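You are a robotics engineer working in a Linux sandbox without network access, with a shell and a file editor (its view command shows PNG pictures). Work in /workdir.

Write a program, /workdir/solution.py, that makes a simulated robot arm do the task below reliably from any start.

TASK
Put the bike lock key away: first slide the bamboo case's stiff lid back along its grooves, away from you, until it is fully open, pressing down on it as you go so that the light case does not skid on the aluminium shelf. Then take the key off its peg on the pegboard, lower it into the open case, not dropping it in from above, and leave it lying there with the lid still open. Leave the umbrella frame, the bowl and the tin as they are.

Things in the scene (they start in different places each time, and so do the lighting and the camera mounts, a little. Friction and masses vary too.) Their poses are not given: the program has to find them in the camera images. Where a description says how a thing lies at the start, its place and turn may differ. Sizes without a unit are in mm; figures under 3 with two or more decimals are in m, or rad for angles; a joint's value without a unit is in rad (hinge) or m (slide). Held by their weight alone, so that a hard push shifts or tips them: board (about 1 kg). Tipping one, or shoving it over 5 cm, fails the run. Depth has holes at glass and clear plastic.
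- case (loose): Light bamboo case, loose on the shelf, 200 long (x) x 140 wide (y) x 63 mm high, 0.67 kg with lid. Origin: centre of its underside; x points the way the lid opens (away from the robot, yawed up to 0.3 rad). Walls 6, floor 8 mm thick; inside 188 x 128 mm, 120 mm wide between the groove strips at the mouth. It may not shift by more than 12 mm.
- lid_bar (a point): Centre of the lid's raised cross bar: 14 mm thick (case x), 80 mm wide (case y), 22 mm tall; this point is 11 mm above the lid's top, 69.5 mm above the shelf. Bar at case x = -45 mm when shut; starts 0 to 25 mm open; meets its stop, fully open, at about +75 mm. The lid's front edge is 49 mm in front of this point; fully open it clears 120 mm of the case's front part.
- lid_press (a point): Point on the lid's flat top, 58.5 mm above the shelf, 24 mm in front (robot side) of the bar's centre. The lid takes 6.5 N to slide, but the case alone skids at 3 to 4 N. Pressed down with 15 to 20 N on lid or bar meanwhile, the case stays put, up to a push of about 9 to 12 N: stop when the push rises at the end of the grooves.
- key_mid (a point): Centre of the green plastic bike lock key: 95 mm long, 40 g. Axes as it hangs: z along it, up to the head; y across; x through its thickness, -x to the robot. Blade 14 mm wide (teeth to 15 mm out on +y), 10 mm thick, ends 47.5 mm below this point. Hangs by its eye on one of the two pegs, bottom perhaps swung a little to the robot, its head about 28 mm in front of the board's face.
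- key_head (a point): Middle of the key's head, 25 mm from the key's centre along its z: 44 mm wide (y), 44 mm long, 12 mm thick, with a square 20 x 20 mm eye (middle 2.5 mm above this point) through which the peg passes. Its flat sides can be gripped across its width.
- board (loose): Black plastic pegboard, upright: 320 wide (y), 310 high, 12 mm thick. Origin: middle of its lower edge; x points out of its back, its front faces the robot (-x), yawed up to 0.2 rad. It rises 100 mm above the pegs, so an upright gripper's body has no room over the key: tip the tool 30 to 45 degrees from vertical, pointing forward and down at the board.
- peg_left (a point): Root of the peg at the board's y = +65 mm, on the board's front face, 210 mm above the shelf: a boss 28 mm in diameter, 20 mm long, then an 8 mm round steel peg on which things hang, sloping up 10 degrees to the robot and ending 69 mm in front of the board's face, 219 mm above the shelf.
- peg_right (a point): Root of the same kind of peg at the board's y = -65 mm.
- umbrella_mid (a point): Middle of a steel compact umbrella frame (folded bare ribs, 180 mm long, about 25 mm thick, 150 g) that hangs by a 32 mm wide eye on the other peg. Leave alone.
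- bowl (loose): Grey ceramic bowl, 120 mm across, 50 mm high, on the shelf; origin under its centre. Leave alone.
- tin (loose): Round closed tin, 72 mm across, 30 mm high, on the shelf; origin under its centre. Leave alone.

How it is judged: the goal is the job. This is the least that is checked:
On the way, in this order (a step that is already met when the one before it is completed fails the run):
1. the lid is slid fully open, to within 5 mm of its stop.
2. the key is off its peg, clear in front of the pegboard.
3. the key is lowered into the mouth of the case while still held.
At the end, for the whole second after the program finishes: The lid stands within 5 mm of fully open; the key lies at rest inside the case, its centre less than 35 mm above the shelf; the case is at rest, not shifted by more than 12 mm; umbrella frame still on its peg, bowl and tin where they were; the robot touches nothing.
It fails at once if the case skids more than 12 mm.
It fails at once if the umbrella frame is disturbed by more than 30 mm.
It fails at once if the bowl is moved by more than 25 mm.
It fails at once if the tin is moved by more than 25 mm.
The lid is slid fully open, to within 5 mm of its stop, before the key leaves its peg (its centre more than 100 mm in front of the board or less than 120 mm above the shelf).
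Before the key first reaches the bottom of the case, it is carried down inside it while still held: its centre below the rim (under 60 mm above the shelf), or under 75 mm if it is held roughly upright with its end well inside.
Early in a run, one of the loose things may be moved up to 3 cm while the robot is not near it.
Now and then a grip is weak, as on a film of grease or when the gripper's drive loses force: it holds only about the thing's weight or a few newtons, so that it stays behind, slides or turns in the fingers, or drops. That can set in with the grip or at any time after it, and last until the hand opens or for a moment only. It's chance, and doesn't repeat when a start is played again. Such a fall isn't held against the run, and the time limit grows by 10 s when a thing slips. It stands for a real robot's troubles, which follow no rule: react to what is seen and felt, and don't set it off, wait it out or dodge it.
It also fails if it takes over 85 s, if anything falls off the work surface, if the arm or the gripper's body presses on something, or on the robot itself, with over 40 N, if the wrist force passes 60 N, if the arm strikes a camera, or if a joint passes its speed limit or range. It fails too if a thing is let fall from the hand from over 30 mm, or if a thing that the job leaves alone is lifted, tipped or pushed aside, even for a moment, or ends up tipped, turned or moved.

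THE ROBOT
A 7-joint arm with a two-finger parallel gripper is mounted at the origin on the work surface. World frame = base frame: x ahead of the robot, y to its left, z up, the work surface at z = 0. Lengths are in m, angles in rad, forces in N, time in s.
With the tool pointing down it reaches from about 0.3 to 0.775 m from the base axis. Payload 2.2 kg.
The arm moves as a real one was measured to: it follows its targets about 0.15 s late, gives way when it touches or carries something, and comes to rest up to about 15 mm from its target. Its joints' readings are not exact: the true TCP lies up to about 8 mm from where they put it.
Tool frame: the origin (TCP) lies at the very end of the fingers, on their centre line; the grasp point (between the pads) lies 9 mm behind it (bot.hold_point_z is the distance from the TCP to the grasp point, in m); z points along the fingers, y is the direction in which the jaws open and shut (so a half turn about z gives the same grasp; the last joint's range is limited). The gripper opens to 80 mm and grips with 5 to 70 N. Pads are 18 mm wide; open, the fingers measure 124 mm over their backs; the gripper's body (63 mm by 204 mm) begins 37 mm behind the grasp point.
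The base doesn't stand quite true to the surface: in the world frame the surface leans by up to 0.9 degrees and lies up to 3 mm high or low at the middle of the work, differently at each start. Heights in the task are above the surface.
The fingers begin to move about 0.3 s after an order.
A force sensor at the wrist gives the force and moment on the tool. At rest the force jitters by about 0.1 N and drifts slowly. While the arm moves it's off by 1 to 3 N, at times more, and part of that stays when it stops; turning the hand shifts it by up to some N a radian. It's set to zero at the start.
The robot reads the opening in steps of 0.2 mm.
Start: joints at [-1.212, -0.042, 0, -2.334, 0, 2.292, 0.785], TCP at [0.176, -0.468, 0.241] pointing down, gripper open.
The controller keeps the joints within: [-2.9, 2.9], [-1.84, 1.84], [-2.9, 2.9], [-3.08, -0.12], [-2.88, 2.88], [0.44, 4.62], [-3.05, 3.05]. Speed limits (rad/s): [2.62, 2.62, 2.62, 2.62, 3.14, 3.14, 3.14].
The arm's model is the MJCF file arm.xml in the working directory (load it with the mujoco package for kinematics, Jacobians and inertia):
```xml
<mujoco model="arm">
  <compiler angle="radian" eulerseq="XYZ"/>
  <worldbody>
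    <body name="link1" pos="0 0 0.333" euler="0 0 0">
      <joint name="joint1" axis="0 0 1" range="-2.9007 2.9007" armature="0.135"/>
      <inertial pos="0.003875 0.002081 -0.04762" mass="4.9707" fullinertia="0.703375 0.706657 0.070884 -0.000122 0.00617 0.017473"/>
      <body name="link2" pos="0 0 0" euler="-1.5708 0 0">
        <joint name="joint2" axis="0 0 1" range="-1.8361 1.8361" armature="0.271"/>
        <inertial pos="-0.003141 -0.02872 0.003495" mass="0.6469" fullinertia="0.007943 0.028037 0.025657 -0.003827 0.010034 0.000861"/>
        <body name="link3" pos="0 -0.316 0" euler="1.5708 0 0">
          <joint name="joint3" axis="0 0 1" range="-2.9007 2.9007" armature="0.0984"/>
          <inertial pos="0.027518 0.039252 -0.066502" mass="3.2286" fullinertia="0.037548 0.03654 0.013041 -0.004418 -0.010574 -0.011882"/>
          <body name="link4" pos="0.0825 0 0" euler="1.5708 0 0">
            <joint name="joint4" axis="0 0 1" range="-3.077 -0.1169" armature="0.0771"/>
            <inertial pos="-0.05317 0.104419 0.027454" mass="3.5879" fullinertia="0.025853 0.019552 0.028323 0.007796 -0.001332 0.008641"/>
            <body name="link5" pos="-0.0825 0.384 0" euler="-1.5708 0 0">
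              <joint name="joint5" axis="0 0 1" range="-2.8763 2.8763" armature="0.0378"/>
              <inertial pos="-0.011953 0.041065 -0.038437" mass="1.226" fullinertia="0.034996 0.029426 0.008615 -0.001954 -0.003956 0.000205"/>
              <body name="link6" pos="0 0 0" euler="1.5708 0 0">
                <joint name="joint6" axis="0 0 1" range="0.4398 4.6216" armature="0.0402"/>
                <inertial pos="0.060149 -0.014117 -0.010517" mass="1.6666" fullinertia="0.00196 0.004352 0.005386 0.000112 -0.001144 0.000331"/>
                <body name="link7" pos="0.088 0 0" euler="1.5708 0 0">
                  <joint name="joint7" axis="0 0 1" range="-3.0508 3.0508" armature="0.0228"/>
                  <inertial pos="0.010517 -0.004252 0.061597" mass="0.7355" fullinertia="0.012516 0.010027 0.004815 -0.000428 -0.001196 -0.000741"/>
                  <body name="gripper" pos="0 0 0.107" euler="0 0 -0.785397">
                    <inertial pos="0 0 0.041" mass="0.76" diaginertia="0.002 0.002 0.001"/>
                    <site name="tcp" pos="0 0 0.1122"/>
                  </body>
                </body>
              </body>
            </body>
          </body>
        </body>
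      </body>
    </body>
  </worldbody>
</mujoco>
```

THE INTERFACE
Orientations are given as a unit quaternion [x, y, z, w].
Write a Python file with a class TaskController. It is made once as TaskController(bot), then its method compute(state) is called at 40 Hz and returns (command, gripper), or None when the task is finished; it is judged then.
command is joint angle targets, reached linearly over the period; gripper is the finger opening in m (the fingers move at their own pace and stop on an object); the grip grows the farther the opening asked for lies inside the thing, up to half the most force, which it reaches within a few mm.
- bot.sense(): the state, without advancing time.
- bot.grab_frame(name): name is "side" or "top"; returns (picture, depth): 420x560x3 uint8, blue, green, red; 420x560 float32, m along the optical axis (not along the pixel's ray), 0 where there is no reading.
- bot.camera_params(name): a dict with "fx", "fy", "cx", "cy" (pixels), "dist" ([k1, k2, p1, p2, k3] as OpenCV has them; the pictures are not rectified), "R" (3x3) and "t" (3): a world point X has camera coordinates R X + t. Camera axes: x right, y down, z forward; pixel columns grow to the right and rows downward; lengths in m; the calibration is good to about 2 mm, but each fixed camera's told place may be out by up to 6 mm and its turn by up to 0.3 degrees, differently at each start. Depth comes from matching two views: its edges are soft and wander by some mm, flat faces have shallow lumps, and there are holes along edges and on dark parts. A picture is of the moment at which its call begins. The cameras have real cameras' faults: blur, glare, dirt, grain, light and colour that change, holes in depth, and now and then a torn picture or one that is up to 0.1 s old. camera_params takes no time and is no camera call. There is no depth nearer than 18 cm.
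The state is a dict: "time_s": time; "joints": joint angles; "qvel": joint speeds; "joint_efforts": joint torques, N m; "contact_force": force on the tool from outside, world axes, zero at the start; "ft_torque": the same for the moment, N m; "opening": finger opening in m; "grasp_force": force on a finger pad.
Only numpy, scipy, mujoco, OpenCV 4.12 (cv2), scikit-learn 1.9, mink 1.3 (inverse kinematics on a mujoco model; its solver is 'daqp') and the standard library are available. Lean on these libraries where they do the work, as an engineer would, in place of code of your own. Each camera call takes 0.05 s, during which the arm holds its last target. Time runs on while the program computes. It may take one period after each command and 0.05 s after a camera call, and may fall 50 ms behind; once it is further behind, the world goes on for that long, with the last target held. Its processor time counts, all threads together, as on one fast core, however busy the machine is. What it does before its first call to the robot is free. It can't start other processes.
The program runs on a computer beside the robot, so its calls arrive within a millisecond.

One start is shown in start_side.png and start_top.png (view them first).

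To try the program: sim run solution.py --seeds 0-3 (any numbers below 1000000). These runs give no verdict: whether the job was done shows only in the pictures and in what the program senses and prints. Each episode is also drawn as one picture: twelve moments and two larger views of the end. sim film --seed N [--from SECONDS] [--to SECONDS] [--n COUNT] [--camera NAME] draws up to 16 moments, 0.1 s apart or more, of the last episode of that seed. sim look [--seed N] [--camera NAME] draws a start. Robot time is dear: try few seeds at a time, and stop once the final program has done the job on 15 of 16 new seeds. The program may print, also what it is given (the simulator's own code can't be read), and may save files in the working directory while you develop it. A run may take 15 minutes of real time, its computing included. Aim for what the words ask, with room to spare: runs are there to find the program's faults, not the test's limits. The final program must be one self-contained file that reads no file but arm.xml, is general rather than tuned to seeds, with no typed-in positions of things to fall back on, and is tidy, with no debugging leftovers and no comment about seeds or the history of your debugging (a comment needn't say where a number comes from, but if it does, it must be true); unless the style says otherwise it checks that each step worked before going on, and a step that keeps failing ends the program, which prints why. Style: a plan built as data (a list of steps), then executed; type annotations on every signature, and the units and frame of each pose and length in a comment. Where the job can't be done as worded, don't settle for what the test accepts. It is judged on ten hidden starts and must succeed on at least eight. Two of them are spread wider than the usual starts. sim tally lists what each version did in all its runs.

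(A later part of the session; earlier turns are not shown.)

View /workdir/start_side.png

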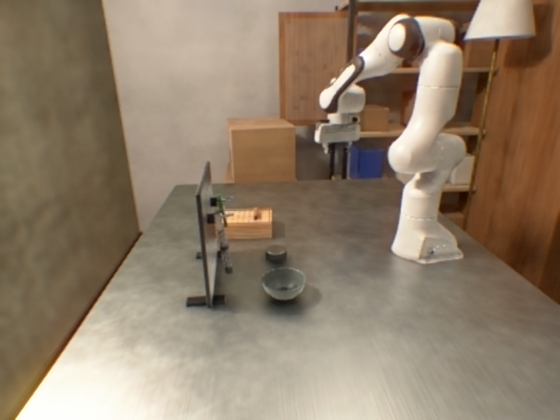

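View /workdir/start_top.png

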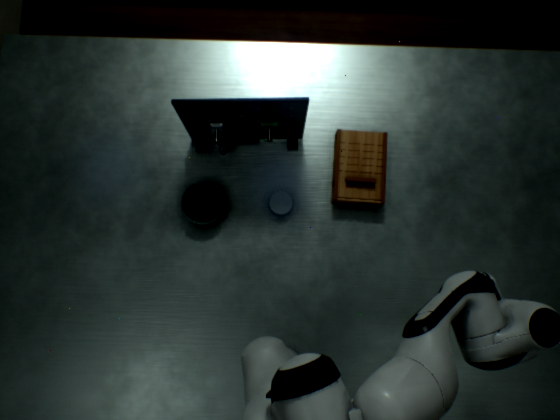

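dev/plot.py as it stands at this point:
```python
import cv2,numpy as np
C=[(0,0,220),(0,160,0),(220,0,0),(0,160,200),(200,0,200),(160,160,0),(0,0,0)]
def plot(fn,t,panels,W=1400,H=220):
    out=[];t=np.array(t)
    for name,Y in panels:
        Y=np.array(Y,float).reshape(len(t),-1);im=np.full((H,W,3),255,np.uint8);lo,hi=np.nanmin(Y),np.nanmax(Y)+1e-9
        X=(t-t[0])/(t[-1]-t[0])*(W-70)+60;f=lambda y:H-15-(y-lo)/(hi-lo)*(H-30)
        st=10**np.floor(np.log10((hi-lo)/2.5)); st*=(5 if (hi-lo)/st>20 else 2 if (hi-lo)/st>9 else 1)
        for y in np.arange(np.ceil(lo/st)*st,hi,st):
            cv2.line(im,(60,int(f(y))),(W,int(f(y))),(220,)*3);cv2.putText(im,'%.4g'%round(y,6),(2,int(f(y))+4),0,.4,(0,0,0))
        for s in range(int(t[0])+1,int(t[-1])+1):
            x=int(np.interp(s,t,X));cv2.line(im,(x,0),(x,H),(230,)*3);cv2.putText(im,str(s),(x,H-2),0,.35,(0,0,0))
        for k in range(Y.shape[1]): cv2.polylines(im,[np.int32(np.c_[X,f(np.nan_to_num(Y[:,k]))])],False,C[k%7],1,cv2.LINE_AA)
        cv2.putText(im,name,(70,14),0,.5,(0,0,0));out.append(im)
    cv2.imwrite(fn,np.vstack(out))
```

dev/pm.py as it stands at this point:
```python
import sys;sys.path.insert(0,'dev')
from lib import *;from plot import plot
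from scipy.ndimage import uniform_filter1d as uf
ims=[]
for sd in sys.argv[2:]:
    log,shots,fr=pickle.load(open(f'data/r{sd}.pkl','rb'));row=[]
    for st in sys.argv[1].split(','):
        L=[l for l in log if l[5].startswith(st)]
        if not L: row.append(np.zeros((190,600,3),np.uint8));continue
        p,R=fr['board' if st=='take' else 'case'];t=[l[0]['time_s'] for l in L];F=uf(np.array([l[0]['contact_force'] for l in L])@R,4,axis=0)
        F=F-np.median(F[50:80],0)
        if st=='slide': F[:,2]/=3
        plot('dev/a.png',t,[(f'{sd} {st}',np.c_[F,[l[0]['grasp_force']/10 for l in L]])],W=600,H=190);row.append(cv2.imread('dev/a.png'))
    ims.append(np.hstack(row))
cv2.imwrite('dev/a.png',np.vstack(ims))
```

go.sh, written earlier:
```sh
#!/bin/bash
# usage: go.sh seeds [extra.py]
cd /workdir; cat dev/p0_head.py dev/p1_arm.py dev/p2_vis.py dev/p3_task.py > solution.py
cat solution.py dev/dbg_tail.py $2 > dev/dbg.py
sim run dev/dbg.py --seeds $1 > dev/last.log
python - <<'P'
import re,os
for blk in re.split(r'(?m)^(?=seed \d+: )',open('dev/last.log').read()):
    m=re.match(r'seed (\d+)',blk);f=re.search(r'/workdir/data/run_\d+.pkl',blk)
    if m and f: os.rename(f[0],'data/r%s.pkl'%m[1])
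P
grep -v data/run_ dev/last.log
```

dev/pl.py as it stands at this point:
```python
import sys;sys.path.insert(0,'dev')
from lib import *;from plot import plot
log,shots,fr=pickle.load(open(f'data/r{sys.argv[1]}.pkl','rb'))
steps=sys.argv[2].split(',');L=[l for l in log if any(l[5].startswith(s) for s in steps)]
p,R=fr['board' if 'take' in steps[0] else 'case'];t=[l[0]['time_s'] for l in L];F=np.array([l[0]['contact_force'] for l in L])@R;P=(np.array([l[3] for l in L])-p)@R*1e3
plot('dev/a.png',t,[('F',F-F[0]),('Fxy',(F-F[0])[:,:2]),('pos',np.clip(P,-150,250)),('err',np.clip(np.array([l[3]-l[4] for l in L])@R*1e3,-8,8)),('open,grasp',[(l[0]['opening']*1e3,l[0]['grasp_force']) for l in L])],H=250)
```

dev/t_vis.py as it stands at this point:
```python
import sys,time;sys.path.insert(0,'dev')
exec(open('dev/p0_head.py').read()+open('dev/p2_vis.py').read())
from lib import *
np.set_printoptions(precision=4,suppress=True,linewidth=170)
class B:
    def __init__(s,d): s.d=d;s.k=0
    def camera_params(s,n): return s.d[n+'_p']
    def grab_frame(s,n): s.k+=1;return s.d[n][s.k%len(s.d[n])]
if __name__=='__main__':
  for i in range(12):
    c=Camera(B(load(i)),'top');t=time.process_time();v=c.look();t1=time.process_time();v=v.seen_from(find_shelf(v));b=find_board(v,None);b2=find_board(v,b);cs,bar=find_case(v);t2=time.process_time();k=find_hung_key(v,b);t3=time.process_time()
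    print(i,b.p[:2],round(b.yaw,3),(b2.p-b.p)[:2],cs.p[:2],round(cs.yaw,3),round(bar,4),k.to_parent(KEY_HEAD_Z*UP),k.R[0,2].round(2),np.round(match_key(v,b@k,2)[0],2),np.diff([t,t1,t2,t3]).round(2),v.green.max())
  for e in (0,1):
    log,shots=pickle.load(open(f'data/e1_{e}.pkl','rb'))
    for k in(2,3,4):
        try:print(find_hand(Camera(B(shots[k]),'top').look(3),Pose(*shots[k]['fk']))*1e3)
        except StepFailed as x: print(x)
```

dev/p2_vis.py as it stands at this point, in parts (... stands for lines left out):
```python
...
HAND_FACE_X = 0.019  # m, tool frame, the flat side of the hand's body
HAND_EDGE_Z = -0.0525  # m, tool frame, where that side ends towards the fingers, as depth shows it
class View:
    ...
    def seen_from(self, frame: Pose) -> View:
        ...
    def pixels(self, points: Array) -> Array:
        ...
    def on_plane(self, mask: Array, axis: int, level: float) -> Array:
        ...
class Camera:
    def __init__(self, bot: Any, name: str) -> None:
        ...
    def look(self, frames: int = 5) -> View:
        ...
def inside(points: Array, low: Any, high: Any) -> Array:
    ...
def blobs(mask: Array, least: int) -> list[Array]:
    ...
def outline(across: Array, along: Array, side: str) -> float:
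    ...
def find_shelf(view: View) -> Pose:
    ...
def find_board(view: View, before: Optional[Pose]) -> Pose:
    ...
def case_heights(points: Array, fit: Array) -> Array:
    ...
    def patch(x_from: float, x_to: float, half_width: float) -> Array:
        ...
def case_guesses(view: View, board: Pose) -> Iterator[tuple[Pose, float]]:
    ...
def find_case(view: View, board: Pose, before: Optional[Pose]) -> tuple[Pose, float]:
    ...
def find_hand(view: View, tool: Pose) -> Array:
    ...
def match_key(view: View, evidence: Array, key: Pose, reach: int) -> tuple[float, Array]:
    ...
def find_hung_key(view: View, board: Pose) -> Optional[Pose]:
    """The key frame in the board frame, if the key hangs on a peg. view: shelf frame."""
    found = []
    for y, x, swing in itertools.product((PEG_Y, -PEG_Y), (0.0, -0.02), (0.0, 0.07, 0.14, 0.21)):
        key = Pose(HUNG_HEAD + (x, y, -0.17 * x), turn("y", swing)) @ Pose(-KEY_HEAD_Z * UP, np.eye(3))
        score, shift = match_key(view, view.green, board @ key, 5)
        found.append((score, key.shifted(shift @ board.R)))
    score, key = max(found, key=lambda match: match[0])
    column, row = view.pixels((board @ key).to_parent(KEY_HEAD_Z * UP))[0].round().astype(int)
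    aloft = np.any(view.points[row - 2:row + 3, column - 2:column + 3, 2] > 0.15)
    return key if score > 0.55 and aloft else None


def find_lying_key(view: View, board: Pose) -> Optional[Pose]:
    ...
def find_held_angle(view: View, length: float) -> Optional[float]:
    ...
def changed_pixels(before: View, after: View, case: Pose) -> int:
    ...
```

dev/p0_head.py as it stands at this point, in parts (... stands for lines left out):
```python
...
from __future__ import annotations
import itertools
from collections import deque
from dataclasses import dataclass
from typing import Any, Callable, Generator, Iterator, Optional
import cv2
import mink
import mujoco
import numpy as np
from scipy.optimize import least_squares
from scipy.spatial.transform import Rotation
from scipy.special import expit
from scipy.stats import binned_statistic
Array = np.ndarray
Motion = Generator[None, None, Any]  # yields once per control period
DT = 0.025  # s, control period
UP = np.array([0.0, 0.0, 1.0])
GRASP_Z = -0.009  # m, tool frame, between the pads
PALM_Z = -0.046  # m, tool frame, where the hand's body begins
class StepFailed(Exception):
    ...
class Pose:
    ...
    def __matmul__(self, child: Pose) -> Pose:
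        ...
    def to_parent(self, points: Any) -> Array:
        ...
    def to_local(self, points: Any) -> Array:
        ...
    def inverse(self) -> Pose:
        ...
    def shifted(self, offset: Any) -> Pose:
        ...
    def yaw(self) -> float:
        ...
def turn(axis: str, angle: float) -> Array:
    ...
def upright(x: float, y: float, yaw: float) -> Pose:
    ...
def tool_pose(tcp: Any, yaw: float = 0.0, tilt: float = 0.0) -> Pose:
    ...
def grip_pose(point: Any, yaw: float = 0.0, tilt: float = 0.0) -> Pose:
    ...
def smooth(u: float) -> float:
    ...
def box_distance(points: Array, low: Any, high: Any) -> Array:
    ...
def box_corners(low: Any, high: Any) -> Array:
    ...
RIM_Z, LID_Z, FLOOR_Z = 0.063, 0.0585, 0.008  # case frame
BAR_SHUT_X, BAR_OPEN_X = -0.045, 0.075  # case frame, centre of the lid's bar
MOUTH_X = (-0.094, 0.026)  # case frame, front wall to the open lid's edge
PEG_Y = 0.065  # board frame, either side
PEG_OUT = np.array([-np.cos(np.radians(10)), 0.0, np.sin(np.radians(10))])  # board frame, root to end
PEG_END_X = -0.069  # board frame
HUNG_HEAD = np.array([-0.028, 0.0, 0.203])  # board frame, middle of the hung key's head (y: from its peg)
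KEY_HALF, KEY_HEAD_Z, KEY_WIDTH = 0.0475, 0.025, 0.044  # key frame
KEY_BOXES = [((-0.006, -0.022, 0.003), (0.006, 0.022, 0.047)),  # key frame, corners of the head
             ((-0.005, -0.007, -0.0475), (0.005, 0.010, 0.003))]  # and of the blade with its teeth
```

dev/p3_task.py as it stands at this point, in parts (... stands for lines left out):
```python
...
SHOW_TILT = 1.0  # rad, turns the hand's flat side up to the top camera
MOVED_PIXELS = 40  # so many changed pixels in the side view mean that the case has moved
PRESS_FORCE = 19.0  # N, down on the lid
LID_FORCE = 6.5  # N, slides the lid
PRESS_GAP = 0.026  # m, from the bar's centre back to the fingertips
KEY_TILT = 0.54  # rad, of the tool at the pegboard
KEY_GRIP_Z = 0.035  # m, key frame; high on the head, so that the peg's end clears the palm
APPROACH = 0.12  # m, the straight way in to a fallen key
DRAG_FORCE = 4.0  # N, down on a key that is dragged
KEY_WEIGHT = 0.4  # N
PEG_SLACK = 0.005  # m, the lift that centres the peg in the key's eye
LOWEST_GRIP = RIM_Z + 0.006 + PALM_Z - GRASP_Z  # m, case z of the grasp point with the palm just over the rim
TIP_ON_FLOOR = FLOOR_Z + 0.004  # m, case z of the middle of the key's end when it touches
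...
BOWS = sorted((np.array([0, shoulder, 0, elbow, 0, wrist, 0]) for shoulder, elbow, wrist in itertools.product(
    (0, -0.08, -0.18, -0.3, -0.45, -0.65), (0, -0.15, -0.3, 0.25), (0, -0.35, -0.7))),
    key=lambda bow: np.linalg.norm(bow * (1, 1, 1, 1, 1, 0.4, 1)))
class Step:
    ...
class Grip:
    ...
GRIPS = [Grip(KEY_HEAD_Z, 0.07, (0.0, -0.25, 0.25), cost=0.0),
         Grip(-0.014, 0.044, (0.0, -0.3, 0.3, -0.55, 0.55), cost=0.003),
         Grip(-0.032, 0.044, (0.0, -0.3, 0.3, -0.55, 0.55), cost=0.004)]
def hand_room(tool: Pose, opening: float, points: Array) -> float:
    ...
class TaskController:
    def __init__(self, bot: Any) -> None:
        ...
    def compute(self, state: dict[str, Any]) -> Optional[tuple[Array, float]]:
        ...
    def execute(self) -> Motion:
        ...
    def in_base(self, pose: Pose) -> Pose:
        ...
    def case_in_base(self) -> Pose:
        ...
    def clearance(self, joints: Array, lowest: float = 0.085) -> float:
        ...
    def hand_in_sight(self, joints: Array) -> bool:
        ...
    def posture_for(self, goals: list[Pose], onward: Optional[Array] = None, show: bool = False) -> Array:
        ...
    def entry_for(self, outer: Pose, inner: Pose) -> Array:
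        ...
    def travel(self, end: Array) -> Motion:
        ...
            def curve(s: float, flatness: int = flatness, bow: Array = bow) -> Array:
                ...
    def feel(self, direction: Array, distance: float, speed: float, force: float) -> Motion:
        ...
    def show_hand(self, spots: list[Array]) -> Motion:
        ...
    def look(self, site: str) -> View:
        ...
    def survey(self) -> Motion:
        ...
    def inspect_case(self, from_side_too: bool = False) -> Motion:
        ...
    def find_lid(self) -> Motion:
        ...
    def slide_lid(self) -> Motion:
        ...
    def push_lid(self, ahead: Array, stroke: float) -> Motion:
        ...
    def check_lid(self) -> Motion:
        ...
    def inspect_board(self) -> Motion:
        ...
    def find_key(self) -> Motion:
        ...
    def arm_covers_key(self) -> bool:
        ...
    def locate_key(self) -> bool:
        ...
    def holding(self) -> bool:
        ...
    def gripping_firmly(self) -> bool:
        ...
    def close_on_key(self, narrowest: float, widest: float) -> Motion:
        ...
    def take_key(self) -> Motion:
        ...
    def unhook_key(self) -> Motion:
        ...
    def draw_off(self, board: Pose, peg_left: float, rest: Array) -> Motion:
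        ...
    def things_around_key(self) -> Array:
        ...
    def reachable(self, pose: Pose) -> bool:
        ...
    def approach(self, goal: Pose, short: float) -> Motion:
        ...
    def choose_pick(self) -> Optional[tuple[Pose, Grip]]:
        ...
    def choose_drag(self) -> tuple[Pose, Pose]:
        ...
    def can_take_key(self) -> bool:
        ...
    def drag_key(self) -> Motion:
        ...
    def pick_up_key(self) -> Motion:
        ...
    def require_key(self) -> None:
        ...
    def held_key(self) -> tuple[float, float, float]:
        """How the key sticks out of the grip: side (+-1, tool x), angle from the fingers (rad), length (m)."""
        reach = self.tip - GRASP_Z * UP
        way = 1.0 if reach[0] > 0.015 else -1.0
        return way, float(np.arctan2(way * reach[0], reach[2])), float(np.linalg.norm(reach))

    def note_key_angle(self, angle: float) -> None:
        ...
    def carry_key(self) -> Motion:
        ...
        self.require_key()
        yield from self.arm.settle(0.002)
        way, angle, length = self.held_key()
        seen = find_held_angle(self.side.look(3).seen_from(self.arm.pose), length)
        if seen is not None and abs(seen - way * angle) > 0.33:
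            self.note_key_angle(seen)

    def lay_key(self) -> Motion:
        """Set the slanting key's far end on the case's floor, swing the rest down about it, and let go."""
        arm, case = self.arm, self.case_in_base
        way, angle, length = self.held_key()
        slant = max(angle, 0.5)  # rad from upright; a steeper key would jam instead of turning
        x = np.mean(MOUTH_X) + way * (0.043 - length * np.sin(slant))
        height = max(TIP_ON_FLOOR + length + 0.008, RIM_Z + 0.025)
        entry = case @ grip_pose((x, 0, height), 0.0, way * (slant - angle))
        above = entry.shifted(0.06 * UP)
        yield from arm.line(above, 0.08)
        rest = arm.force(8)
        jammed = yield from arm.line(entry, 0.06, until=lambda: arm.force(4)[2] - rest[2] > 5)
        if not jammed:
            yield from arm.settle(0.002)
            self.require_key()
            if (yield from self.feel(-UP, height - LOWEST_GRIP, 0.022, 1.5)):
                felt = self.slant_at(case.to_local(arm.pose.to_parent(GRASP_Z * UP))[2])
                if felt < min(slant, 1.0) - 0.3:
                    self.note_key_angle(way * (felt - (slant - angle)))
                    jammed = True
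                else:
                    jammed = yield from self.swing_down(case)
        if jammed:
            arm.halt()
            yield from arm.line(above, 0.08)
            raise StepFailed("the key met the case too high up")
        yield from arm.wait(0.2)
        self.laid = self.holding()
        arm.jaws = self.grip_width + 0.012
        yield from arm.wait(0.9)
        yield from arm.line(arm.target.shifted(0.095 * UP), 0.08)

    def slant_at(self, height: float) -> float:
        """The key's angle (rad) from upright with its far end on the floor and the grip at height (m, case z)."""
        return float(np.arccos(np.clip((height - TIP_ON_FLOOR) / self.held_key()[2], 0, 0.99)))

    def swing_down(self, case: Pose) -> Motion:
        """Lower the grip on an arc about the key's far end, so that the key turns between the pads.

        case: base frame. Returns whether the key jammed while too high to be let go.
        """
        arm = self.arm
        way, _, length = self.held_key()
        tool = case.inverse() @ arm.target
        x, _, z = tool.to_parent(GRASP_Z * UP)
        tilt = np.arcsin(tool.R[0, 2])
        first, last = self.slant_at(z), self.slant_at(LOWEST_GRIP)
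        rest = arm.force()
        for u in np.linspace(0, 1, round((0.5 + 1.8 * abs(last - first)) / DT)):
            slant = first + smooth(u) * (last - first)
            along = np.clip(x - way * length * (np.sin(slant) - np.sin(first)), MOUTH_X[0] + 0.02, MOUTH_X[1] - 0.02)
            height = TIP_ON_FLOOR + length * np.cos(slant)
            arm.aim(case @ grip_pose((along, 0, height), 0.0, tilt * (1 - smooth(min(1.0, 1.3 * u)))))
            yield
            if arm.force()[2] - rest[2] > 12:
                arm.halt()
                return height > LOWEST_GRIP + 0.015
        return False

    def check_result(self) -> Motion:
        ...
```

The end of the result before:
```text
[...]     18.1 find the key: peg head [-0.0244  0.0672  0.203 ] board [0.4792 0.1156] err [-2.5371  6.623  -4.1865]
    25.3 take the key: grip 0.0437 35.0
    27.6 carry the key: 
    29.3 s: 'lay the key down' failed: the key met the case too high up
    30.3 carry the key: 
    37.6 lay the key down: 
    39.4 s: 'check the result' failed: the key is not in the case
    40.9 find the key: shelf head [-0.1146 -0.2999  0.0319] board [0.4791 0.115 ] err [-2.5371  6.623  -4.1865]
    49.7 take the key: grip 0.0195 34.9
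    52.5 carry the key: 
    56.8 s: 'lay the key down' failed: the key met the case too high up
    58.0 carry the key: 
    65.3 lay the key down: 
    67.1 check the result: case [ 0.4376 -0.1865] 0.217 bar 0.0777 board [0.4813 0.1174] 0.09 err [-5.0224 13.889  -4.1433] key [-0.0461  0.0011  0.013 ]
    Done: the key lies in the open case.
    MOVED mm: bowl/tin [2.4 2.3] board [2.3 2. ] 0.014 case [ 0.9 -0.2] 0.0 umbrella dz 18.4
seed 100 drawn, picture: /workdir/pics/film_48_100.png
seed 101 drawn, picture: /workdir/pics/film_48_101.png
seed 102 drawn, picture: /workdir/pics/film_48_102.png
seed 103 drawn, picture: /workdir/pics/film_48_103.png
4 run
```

```bash
cd /workdir; python dev/pl.py 103 carry,lay,take; python - <<'E'
import sys;sys.path.insert(0,'dev')
from t_vis import *
log,shots,fr=pickle.load(open('data/r103.pkl','rb'));r=[];T=[]
for (t,n),d in shots.items():
    im=np.uint8((fuse(d[n])[0]/255)**.6*255)
    if n=='side' and d['step']=='carry the key':
        v=Camera(B(d),'side').look(3);u,w=v.pixels(d['fk'][0])[0].astype(int);print(t,find_held_angle(v.seen_from(Pose(*d['fk'])),.082))
        r.append(cv2.resize(im[w-30:w+60,u-45:u+45],(450,450),interpolation=cv2.INTER_CUBIC))
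    if n=='top' and t>14: T.append(cv2.resize(im[110:290,190:420],(450,352)))
cv2.imwrite('dev/b.png',np.vstack([np.hstack(r[:4]),np.hstack([T[i] for i in(1,2,3,-1)])]))
p,R=fr['case'];last=None
for l in log:
    if l[5].startswith('lay') and int(l[0]['time_s']*40)%10==0: print(round(l[0]['time_s'],2),((l[3]-p)@R*1e3).round(0),(l[0]['contact_force']@R).round(1),round(l[0]['grasp_force']),round(l[0]['opening']*1e3,1))
E
```

View /workdir/dev/a.png

View /workdir/dev/b.png

```text
27.6417 None
30.3417 None
52.4583 None
58.0083 0.22272379567499323
28.02 [-36.  -0. 168.] [-0.6  1.2  0.1] 35 43.7
28.27 [-37.   0. 151.] [-1.   1.8 -0.3] 35 43.7
28.52 [-37.  -0. 144.] [0.7 1.2 0.5] 35 43.7
28.77 [-37.  -0. 116.] [-0.5  1.   0.2] 35 43.7
29.02 [-33.  -1. 111.] [ 0.2  1.7 -2.5] 35 43.7
29.27 [-37.  -0. 147.] [-0.5  1.3  1. ] 35 43.7
30.52 [-35.  -1. 175.] [-0.6  1.8 -0.7] 35 43.7
30.77 [-36.  -0. 162.] [0.2 1.5 0.2] 35 43.7
31.02 [-37.   0. 151.] [-0.3  1.5 -0.7] 35 43.7
31.27 [-37.  -0. 140.] [0.2 2.2 0.6] 35 43.7
31.52 [-37.  -0. 111.] [1.6 2.7 5.1] 35 43.7
31.77 [-37.  -0.  98.] [-0.9  1.2  3.6] 35 43.7
32.02 [-38.   0.  94.] [-0.8  1.7  3. ] 35 43.7
32.27 [-38.   0.  92.] [-1.1  1.8  3.1] 35 43.7
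32.52 [-38.  -0.  87.] [-0.8  1.9  3. ] 35 43.7
32.77 [-38.  -0.  82.] [-0.3  1.7  3.1] 35 43.7
33.02 [-38.  -0.  77.] [0.  2.  3.2] 35 43.7
33.27 [-38.  -0.  71.] [-0.1  2.2  3.5] 35 43.7
33.52 [-38.  -1.  66.] [0.3 1.9 3.6] 35 43.7
33.77 [-38.  -1.  60.] [0.4 1.5 3.8] 35 43.7
34.02 [-38.  -1.  55.] [1.  1.9 3.8] 35 43.7
34.27 [-38.  -1.  49.] [0.9 2.  3.3] 35 43.7
34.52 [-38.  -1.  44.] [1.5 1.7 3.2] 35 43.7
34.77 [-38.  -1.  38.] [0.3 1.5 3.3] 35 43.7
35.02 [-39.  -0.  32.] [-0.6  1.2  3.2] 35 43.7
35.27 [-39.  -1.  27.] [0.1 1.6 3.3] 35 43.7
35.52 [-38.  -1.  24.] [-0.2  1.4  2.5] 35 43.7
35.77 [-38.  -1.  24.] [-0.   1.5  2.8] 35 43.7
36.02 [-40.   0.  22.] [ 0.3  1.7 -0.5] 0 54.9
36.27 [-39.   0.  21.] [-0.6  1.5 -0.4] 0 55.8
36.52 [-39.  -0.  22.] [-0.4  1.6 -0.4] 0 55.8
36.77 [-37.  -2.  29.] [-1.7  1.3 -1.6] 0 55.8
37.02 [-36.  -2.  57.] [-0.2  1.7 -0.7] 0 55.8
37.27 [-35.  -1.  93.] [-0.5  2.6  0.9] 0 55.8
37.52 [-36.  -0. 114.] [-0.3  1.5  0.6] 0 55.8
52.76 [-34.  -0. 175.] [ 0.1  1.6 -0.7] 35 19.5
53.01 [-40.   1. 171.] [ 0.2  0.6 -1.2] 35 19.5
53.26 [-46.   0. 158.] [-0.8  0.7 -0.3] 35 19.5
53.51 [-52.   0. 145.] [-0.5  1.5 -2.5] 35 19.5
53.76 [-54.   1. 140.] [ 0.1  1.2 -1.7] 35 19.5
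54.01 [-53.   1. 138.] [-0.1  1.6  0. ] 35 19.5
54.26 [-54.  -0. 116.] [-0.2  1.6 -1.2] 35 19.5
54.51 [-56.  -1.  90.] [ 0.5  2.  -1.9] 35 19.5
54.76 [-56.   0.  81.] [-0.4  1.6 -1.1] 35 19.5
55.01 [-56.   0.  81.] [-0.6  1.6 -0.7] 35 19.5
55.26 [-55.  -0.  76.] [-0.1  2.  -1.1] 35 19.5
55.51 [-56.  -0.  70.] [-0.2  1.7 -1.6] 35 19.5
55.76 [-55.   0.  65.] [-0.6  1.4 -1.6] 35 19.5
56.01 [-55.  -0.  63.] [-0.9  2.9  1.7] 35 19.5
56.26 [-55.  -1.  75.] [-1.2  1.  -3. ] 35 19.5
56.51 [-53.  -2. 113.] [-0.6  1.7  0.5] 35 19.5
56.76 [-52.   1. 138.] [ 0.   1.6 -0.7] 35 19.5
58.01 [-34.   1. 174.] [-0.3  1.6 -1.1] 35 19.5
58.26 [-34.   1. 174.] [-0.1  1.5 -1. ] 35 19.5
58.51 [-26.   1. 154.] [-0.8  2.2 -0.9] 35 19.5
58.76 [-19.   0. 137.] [ 0.1  1.5 -0.9] 35 19.5
59.01 [-19.   0. 132.] [ 0.3  2.3 -0.5] 35 19.5
59.26 [-20.   0. 105.] [0.3 1.2 0.8] 35 19.5
59.51 [-21.   0.  82.] [-0.2  1.4 -1.2] 35 19.5
59.76 [-21.   0.  79.] [-0.4  1.6 -0.7] 35 19.5
60.01 [-20.   0.  78.] [ 0.1  1.3 -0.5] 35 19.5
60.26 [-20.   0.  71.] [-0.5  1.8 -0.8] 35 19.5
60.51 [-20.   0.  66.] [-0.4  1.5 -0.9] 35 19.5
60.76 [-20.   0.  61.] [-0.3  1.7 -1.2] 35 19.5
61.01 [-20.  -0.  60.] [-0.7  1.5  1. ] 35 19.5
61.26 [-20.  -0.  60.] [-0.1  1.7  1.5] 35 19.5
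61.51 [-23.  -1.  58.] [-0.3  1.9  3.5] 35 19.3
61.76 [-32.  -1.  54.] [0.6 1.2 1.6] 35 19.3
62.01 [-42.  -1.  47.] [0.7 1.4 2. ] 35 19.3
62.26 [-50.  -1.  38.] [-0.2  0.8  2.2] 35 19.3
62.51 [-55.  -0.  30.] [-1.3  1.3  1.9] 35 19.3
62.76 [-57.   0.  25.] [-1.6  1.6  2.2] 35 19.3
63.01 [-57.   0.  24.] [-1.   0.9  2. ] 35 19.3
63.26 [-57.   0.  24.] [-0.7  1.3  2.2] 35 19.3
63.51 [-57.   0.  24.] [-0.3  0.9  1.8] 35 19.3
63.76 [-59.   2.  21.] [-0.2  1.6 -0.8] 0 31.2
64.01 [-59.   1.  22.] [-0.1  1.3 -0.6] 0 31.6
64.26 [-59.   1.  22.] [-0.2  1.8 -0.7] 0 31.6
64.51 [-56.  -1.  33.] [ 0.2  1.7 -2.1] 0 31.6
64.76 [-56.  -1.  65.] [-0.3  2.4  0.4] 0 31.6
65.01 [-56.  -0.  99.] [-0.3  1.3 -0.7] 0 31.6
65.26 [-56.   0. 116.] [-0.5  1.7  0.2] 0 31.6
```

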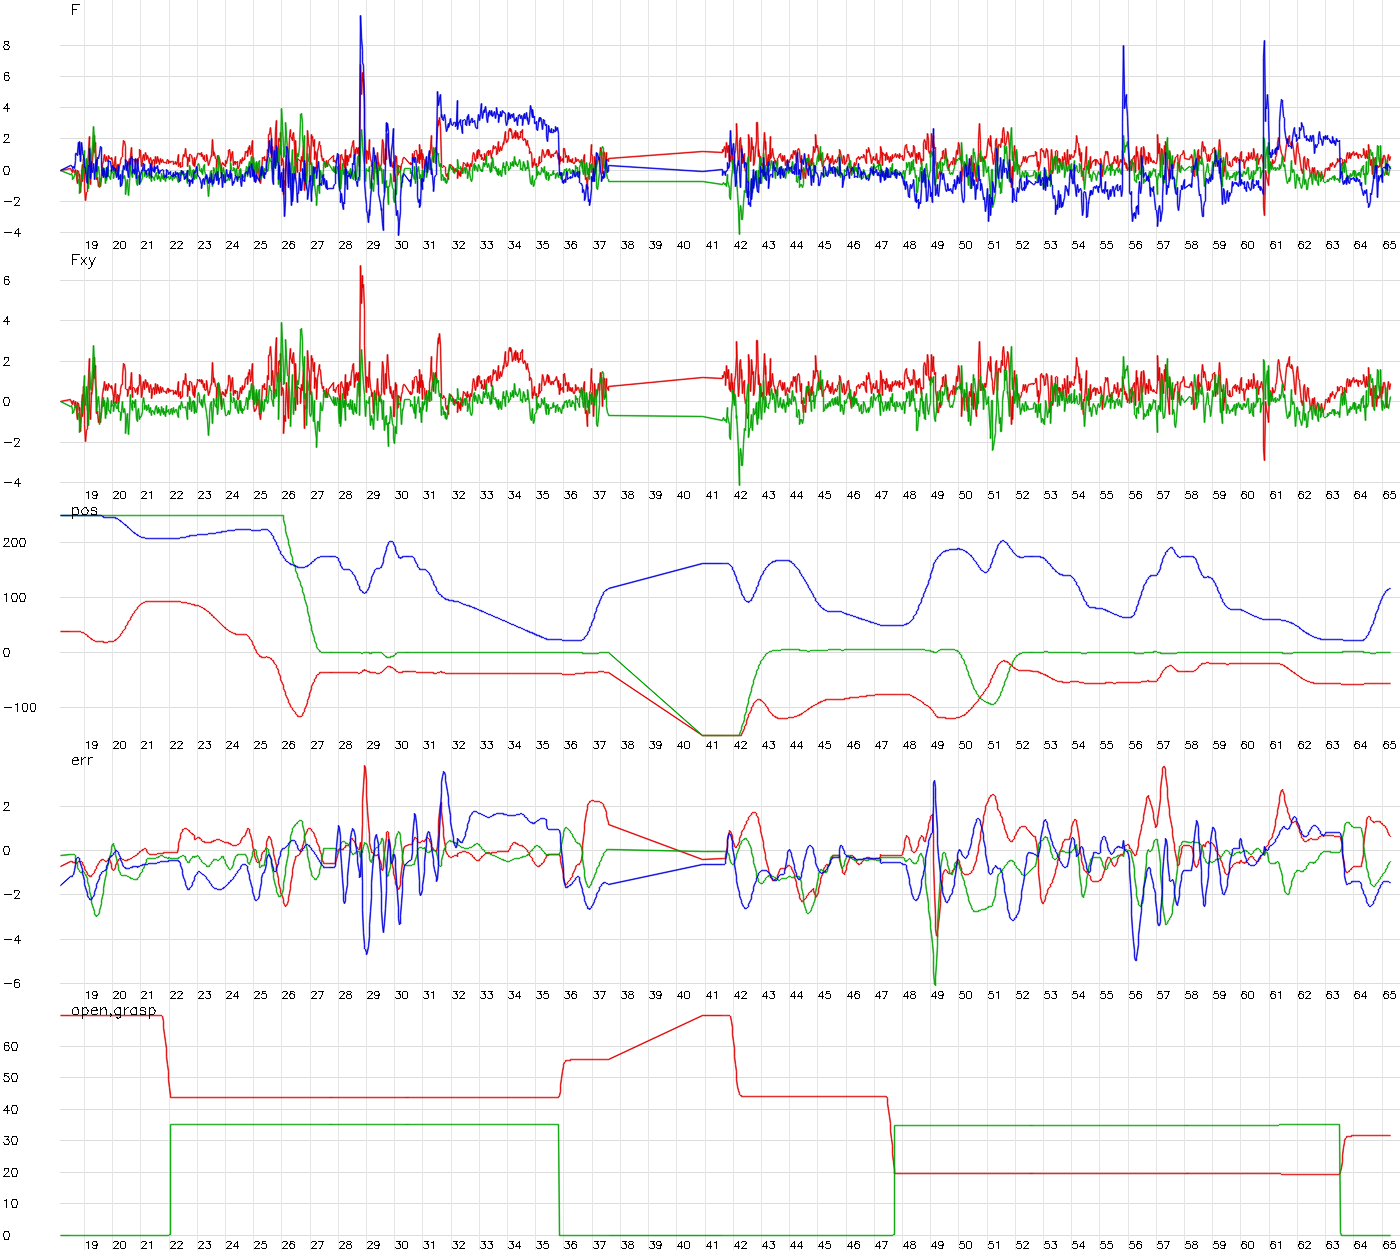

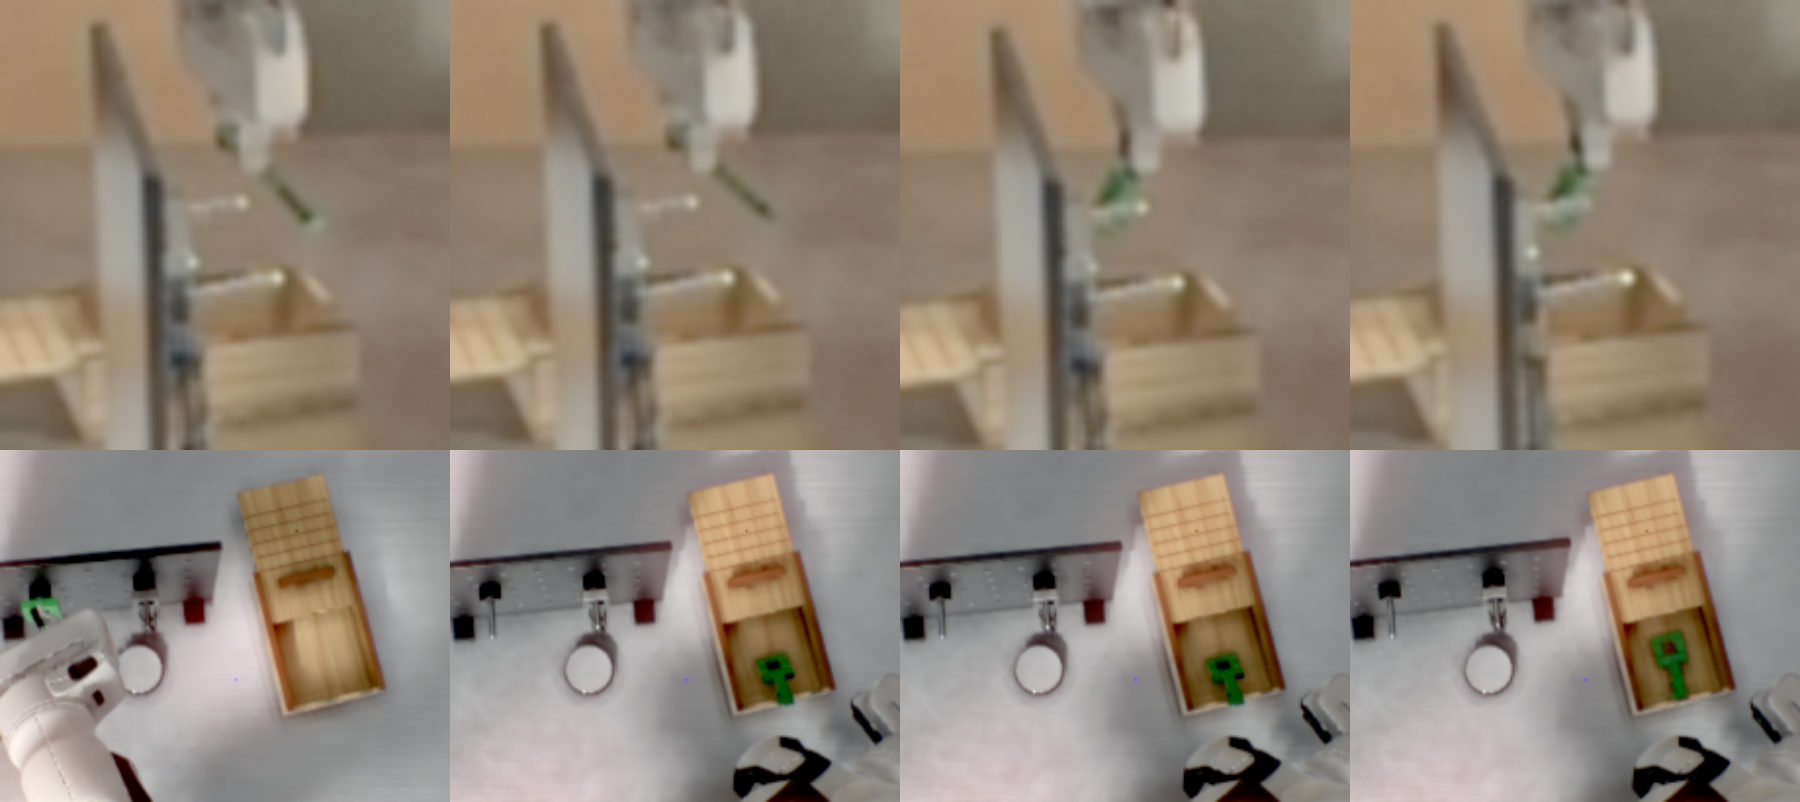

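```bash
cd /workdir; cat > dev/t_clear.py <<'E'
import sys;sys.path.insert(0,'dev')
exec(open('solution.py').read())
from t_vis import B,load,pickle
from plot import plot
log,shots,fr=pickle.load(open(f'data/r{sys.argv[1]}.pkl','rb'));a=Arm();board=Pose(*fr['board']);t=[];G=[];T=[];Q=[]
for l in log:
    q=l[0]['joints'];c,r=a.balls_at(q);L=board.to_local(c);g=box_distance(L,(0,-.16,0),(.012,.16,.31))-r
    a.data.qvel[:]=l[0]['qvel'];mujoco.mj_forward(a.model,a.data);t.append(l[0]['time_s']);G.append([min(.08,x)*1e3 for x in(g[0],g[1],g[2],g[3],g[4],g[5:].min())]);T.append(np.clip(l[0]['joint_efforts']-a.data.qfrc_bias,-6,6));Q.append(q)
plot('dev/a.png',t,[('gap l5a l5b l6a l6b l7 hand',G),('tau',T),('q',Q)],H=300)
for (tt,n),d in shots.items():
    if n=='top':
        v=Camera(B(d),'top').look();v=v.seen_from(find_shelf(v));b=find_board(v,board);print(tt,(b.p*1e3).round(1),round(b.yaw,3))
    elif d['step']=='carry the key':
        v=Camera(B(d),'side').look(3).seen_from(Pose(*d['fk']));u,w=v.pixels(np.zeros(3))[0].astype(int);print('side green',v.green[w-5:w+25,u-25:u+25].max())
E
python dev/t_clear.py 103; sim film --seed 103 --from 42 --to 52 --n 12 --camera top
```

View /workdir/dev/a.png

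```text
0.025 [479.1 115.6   0. ] 0.081
2.5083 [478.8 116.6   0. ] 0.076
15.275 [479.1 114.9   0. ] 0.08
18.1333 [479.2 115.9   0. ] 0.081
side green 0.6868028
side green 0.2941742
39.4417 [479.3 115.1   0. ] 0.077
40.9167 [479.  115.4   0. ] 0.078
side green 2.4735894
side green 2.1417987
67.1083 [481.2 117.4   0. ] 0.091
picture: /workdir/pics/part_3_103.png
```

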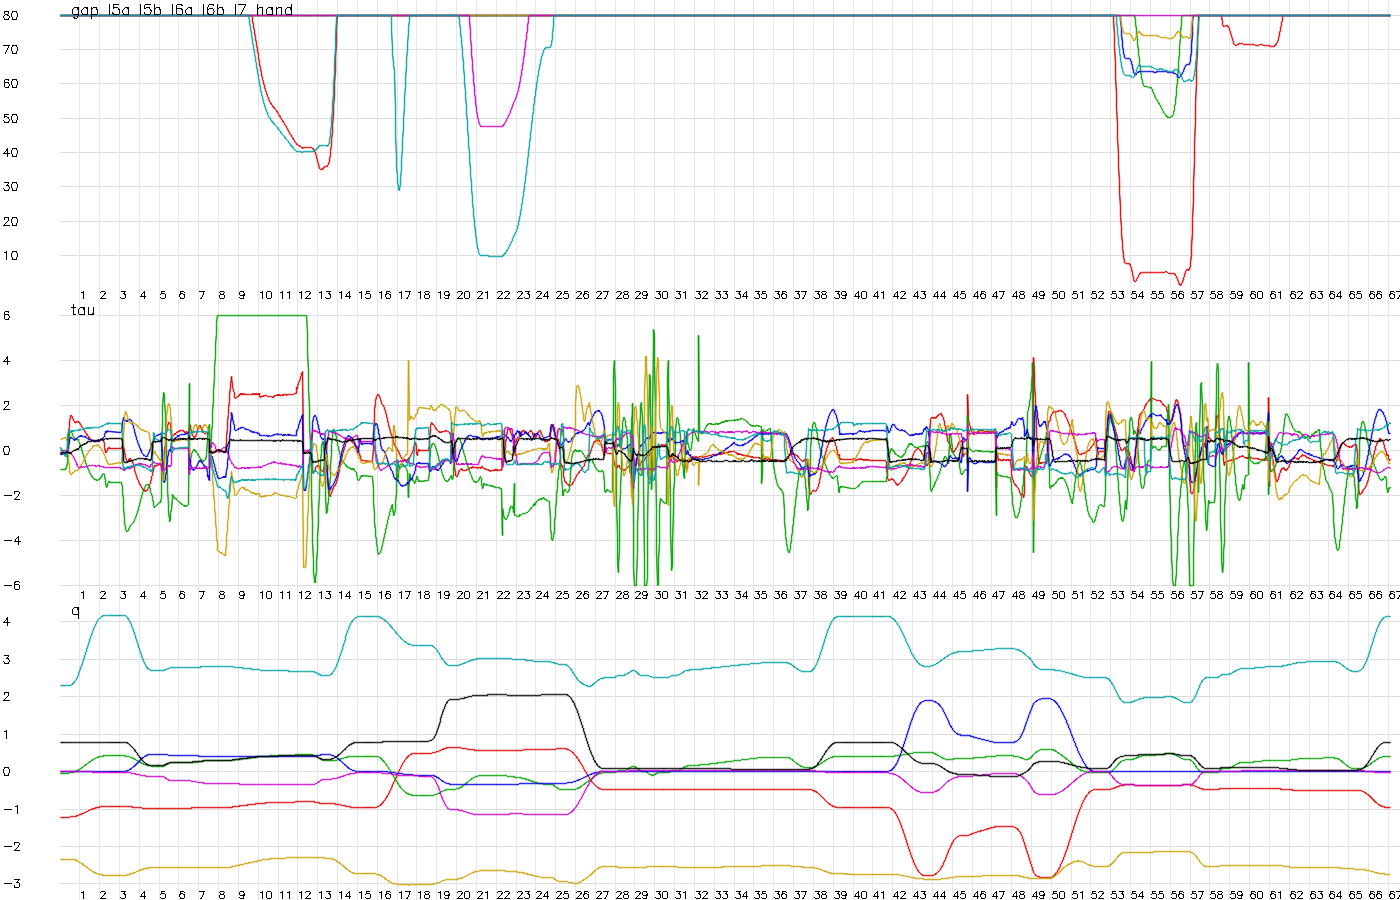

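```bash
cd /workdir; python - <<'E'
s=open('dev/p2_vis.py').read()
s=s.replace('''    for y, x, swing in itertools.product((PEG_Y, -PEG_Y), (0.0, -0.02), (0.0, 0.07, 0.14, 0.21)):
        key = Pose(HUNG_HEAD + (x, y, -0.17 * x), turn("y", swing)) @ Pose(-KEY_HEAD_Z * UP, np.eye(3))
''','''    for y, out in itertools.product((PEG_Y, -PEG_Y), (0.0, 0.02)):
        key = Pose(HUNG_HEAD + (0, y, 0) + out * PEG_OUT, turn("y", HUNG_SWING)) @ Pose(-KEY_HEAD_Z * UP, np.eye(3))
''')
open('dev/p2_vis.py','w').write(s)
s=open('dev/p0_head.py').read()
s=s.replace("KEY_HALF, KEY_HEAD_Z","HUNG_SWING = 0.15  # rad, of the hung key's blade towards the robot; about the peg's slope\nKEY_HALF, KEY_HEAD_Z",1)
open('dev/p0_head.py','w').write(s)
s=open('dev/p3_task.py').read()
s=s.replace("reach[0] > 0.015","reach[0] > 0.005")
a=s.index("    def lay_key(");b=s.index("    def slant_at(")
s=s[:a]+'''    def grip_x(self, slant: float) -> float:
        """Case x (m) of the grasp point for the key's slant (rad from upright).

        The far end enters well inside the mouth; the grip goes no farther than where the lying key is centred.
        """
        way, _, length = self.held_key()
        entering = 0.028 - length * np.sin(slant)
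        lying = 0.043 - length * np.sin(self.slant_at(LOWEST_GRIP))
        return float(np.mean(MOUTH_X) + way * max(entering, lying))

    def entry_pose(self) -> tuple[Pose, float]:
        """The tool (base frame) with the key just short of the case's floor, and the key's slant (rad).

        A steep key would jam instead of turning, so the tool slants it as far as the board leaves room.
        """
        way, angle, length = self.held_key()
        height = max(TIP_ON_FLOOR + length + 0.008, RIM_Z + 0.025)
        for slant in np.maximum(angle, (0.5, 0.35, 0.2, 0.0)):
            entry = self.case_in_base @ grip_pose((self.grip_x(slant), 0, height), 0.0, way * (slant - angle))
            if self.clearance(self.arm.solve(entry, self.arm.reference, 6, 1e-4), lowest=-1.0) > 0.02:
                break
        return entry, float(slant)

    def lay_key(self) -> Motion:
        """Set the slanting key's far end on the case's floor, swing the rest down about it, and let go."""
        arm, case = self.arm, self.case_in_base
        way, angle, _ = self.held_key()
        entry, slant = self.entry_pose()
        above = entry.shifted(0.06 * UP)
        yield from arm.line(above, 0.06)
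        yield from arm.wait(0.35)
        rest = arm.force(6)
        jammed = yield from arm.line(entry, 0.045, until=lambda: arm.force(4)[2] - rest[2] > 3.5)
        if not jammed:
            yield from arm.settle(0.002)
            self.require_key()
            jammed = arm.force(8)[2] - rest[2] > 2.2
        if jammed:  # on the rim: the key sticks out farther than was thought
            self.note_key_angle(way * (angle + 0.25))
        elif (yield from self.feel(-UP, self.grip_height() - LOWEST_GRIP, 0.022, 1.5)):
            felt = self.slant_at(self.grip_height())
            if felt < min(slant, 1.0) - 0.3:
                self.note_key_angle(way * (felt - (slant - angle)))
                jammed = True
            else:
                jammed = yield from self.swing_down(case)
        if jammed:
            arm.halt()
            yield from arm.line(above, 0.08)
            raise StepFailed("the key met the case too high up")
        yield from arm.wait(0.2)
        self.laid = self.holding()
        arm.jaws = self.grip_width + 0.012
        yield from arm.wait(0.9)
        yield from arm.line(arm.target.shifted(0.095 * UP), 0.08)

    def grip_height(self) -> float:
        """Case z (m) of the grasp point's target."""
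        return float(self.case_in_base.to_local(self.arm.target.to_parent(GRASP_Z * UP))[2])

'''+s[b:]
s=s.replace('''            along = np.clip(x - way * length * (np.sin(slant) - np.sin(first)), MOUTH_X[0] + 0.02, MOUTH_X[1] - 0.02)
''','''            along = way * max(way * x - length * (np.sin(slant) - np.sin(first)), way * self.grip_x(last))
''').replace("Lower the grip on an arc about the key's far end, so that the key turns between the pads.","Lower the grip on an arc about the key's far end, then straight down; the key turns between the pads.")
open('dev/p3_task.py','w').write(s)
E
python - <<'E'
import sys;sys.path.insert(0,'/workdir/dev')
from t_vis import *
for i in range(12):
    v=Camera(B(load(i)),'top').look();v=v.seen_from(find_shelf(v));b=find_board(v,None);k=find_hung_key(v,b);print(k.to_parent(KEY_HEAD_Z*UP),round(match_key(v,v.green,b@k,2)[0],2),end='|')
E
dev/go.sh 103,2; dev/go.sh 17 dev/inj_turn.py; cp data/r17.pkl data/r1017.pkl; python dev/pm.py take,lay 103 2 17
```

View /workdir/dev/a.png

```text
[-0.0288 -0.0617  0.203 ] 0.86|[-0.0272  0.0641  0.203 ] 0.94|[-0.0273 -0.0632  0.203 ] 0.68|[-0.0262 -0.0634  0.203 ] 0.82|[-0.0285  0.0676  0.203 ] 0.94|[-0.0255  0.0663  0.203 ] 0.9|[-0.0289  0.065   0.203 ] 0.93|[-0.0289  0.0651  0.203 ] 0.85|[-0.0308  0.0661  0.203 ] 0.85|[-0.0279 -0.0606  0.203 ] 0.96|[-0.0288 -0.0659  0.203 ] 0.89|[-0.0271 -0.0652  0.203 ] 0.81|seed 103: ran (39.22 s, 0.87 s of it while the program computed)
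  peaks (forces smoothed over 0.04 s; joint_speed as a share of its limit): {'wrist_N': 22.19, 'joint_speed': 0.55}
  printed:
    0.0 survey: case [ 0.4367 -0.185 ] 0.210 bar -0.0222 board [0.4791 0.1159] 0.08 err [0. 0. 0.]
    2.6 find the lid: case [ 0.437 -0.186] 0.211 bar -0.0214 board [0.479  0.1152] 0.07 err [-5.848  15.0778 -2.4304]
    changed 0
    13.4 slide the lid: lid felt-seen -1.4
    15.3 check the lid: case [ 0.4365 -0.187 ] 0.215 bar 0.0788 board [0.4794 0.1148] 0.07 err [-4.8338 14.762  -3.9209]
    18.2 find the key: peg head [-0.027   0.0666  0.203 ] board [0.4789 0.1156] err [-2.1757  6.6528 -4.7769]
    25.3 take the key: grip 0.0437 35.0
    27.6 carry the key: 
    35.4 lay the key down: 
    37.3 check the result: case [ 0.4372 -0.1867] 0.219 bar 0.0782 board [0.4793 0.1142] 0.08 err [-4.4699 12.3352 -5.8176] key [-0.0346  0.002   0.0115]
    Done: the key lies in the open case.
    MOVED mm: bowl/tin [2.2 1.4] board [ 0.4 -0.9] 0.004 case [ 0.2 -0.7] 0.008 umbrella dz 4.4
seed 2: ran (38.63 s, 0.8 s of it while the program computed)
  peaks (forces smoothed over 0.04 s; joint_speed as a share of its limit): {'wrist_N': 22.29, 'joint_speed': 0.55}
  printed:
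    0.0 survey: case [ 0.4513 -0.2059] -0.253 bar -0.0273 board [0.5451 0.1197] -0.09 err [0. 0. 0.]
    2.5 find the lid: case [ 0.4528 -0.206 ] -0.256 bar -0.0282 board [0.545  0.1193] -0.09 err [-0.2346  3.2024  2.4708]
    changed 0
    13.3 slide the lid: lid felt-seen -0.1
    15.3 check the lid: case [ 0.4517 -0.2066] -0.252 bar 0.0780 board [0.5453 0.1203] -0.09 err [-0.1213  2.9842  2.9813]
    18.1 find the key: peg head [-0.0272 -0.0641  0.203 ] board [0.5456 0.1206] err [ 3.5604 -1.9901 -0.1197]
    25.1 take the key: grip 0.0437 35.0
    26.9 carry the key: 
    34.8 lay the key down: 
    36.7 check the result: case [ 0.4524 -0.2065] -0.252 bar 0.0774 board [0.5453 0.1205] -0.09 err [-0.7108  2.7564  2.4457] key [-0.0294 -0.0011  0.0133]
    Done: the key lies in the open case.
    MOVED mm: bowl/tin [0.6 0.4] board [0.2 1.2] -0.002 case [-0.4 -0.5] 0.004 umbrella dz 4.5
seed 2 drawn, picture: /workdir/pics/film_50_2.png
seed 103 drawn, picture: /workdir/pics/film_50_103.png
2 run
seed 17: ran (45.53 s, 0.95 s of it while the program computed)
  peaks (forces smoothed over 0.04 s; joint_speed as a share of its limit): {'wrist_N': 22.21, 'joint_speed': 0.55}
  printed:
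    0.0 survey: case [ 0.5263 -0.1209] -0.080 bar -0.0406 board [0.5277 0.2   ] 0.09 err [0. 0. 0.]
    2.5 find the lid: case [ 0.5271 -0.1209] -0.081 bar -0.0408 board [0.5279 0.2008] 0.09 err [-14.1633   5.2984  -7.5572]
    changed 0
    13.6 slide the lid: lid felt-seen 1.3
    15.6 check the lid: case [ 0.5267 -0.1217] -0.082 bar 0.0773 board [0.5275 0.2023] 0.09 err [-12.767    3.4966  -9.0574]
    18.8 find the key: peg head [-0.0278 -0.0625  0.203 ] board [0.5277 0.201 ] err [-9.244   1.3395 -7.7679]
    25.8 take the key: grip 0.0437 35.0
    35.0 35.0 35.0 35.0 35.0 1.7 0.6 0.6 0.6 0.6 0.6 0.7 0.7 27.3 carry the key: 
    32.8 s: 'lay the key down' failed: the key met the case too high up
    35.0 35.0 35.0 35.0 35.0 1.8 1.4 1.4 1.4 1.4 1.4 33.9 carry the key: 
    41.7 lay the key down: 
    43.6 check the result: case [ 0.5263 -0.122 ] -0.075 bar 0.0777 board [0.5277 0.2009] 0.09 err [-12.148    3.2969  -9.8578] key [-0.0274  0.0038  0.012 ]
    Done: the key lies in the open case.
    MOVED mm: bowl/tin [0.6 1.6] board [-0.2  0.1] 0.002 case [-0.8 -1.2] 0.005 umbrella dz 3.9
seed 17 drawn, picture: /workdir/pics/film_51_17.png
1 run
```

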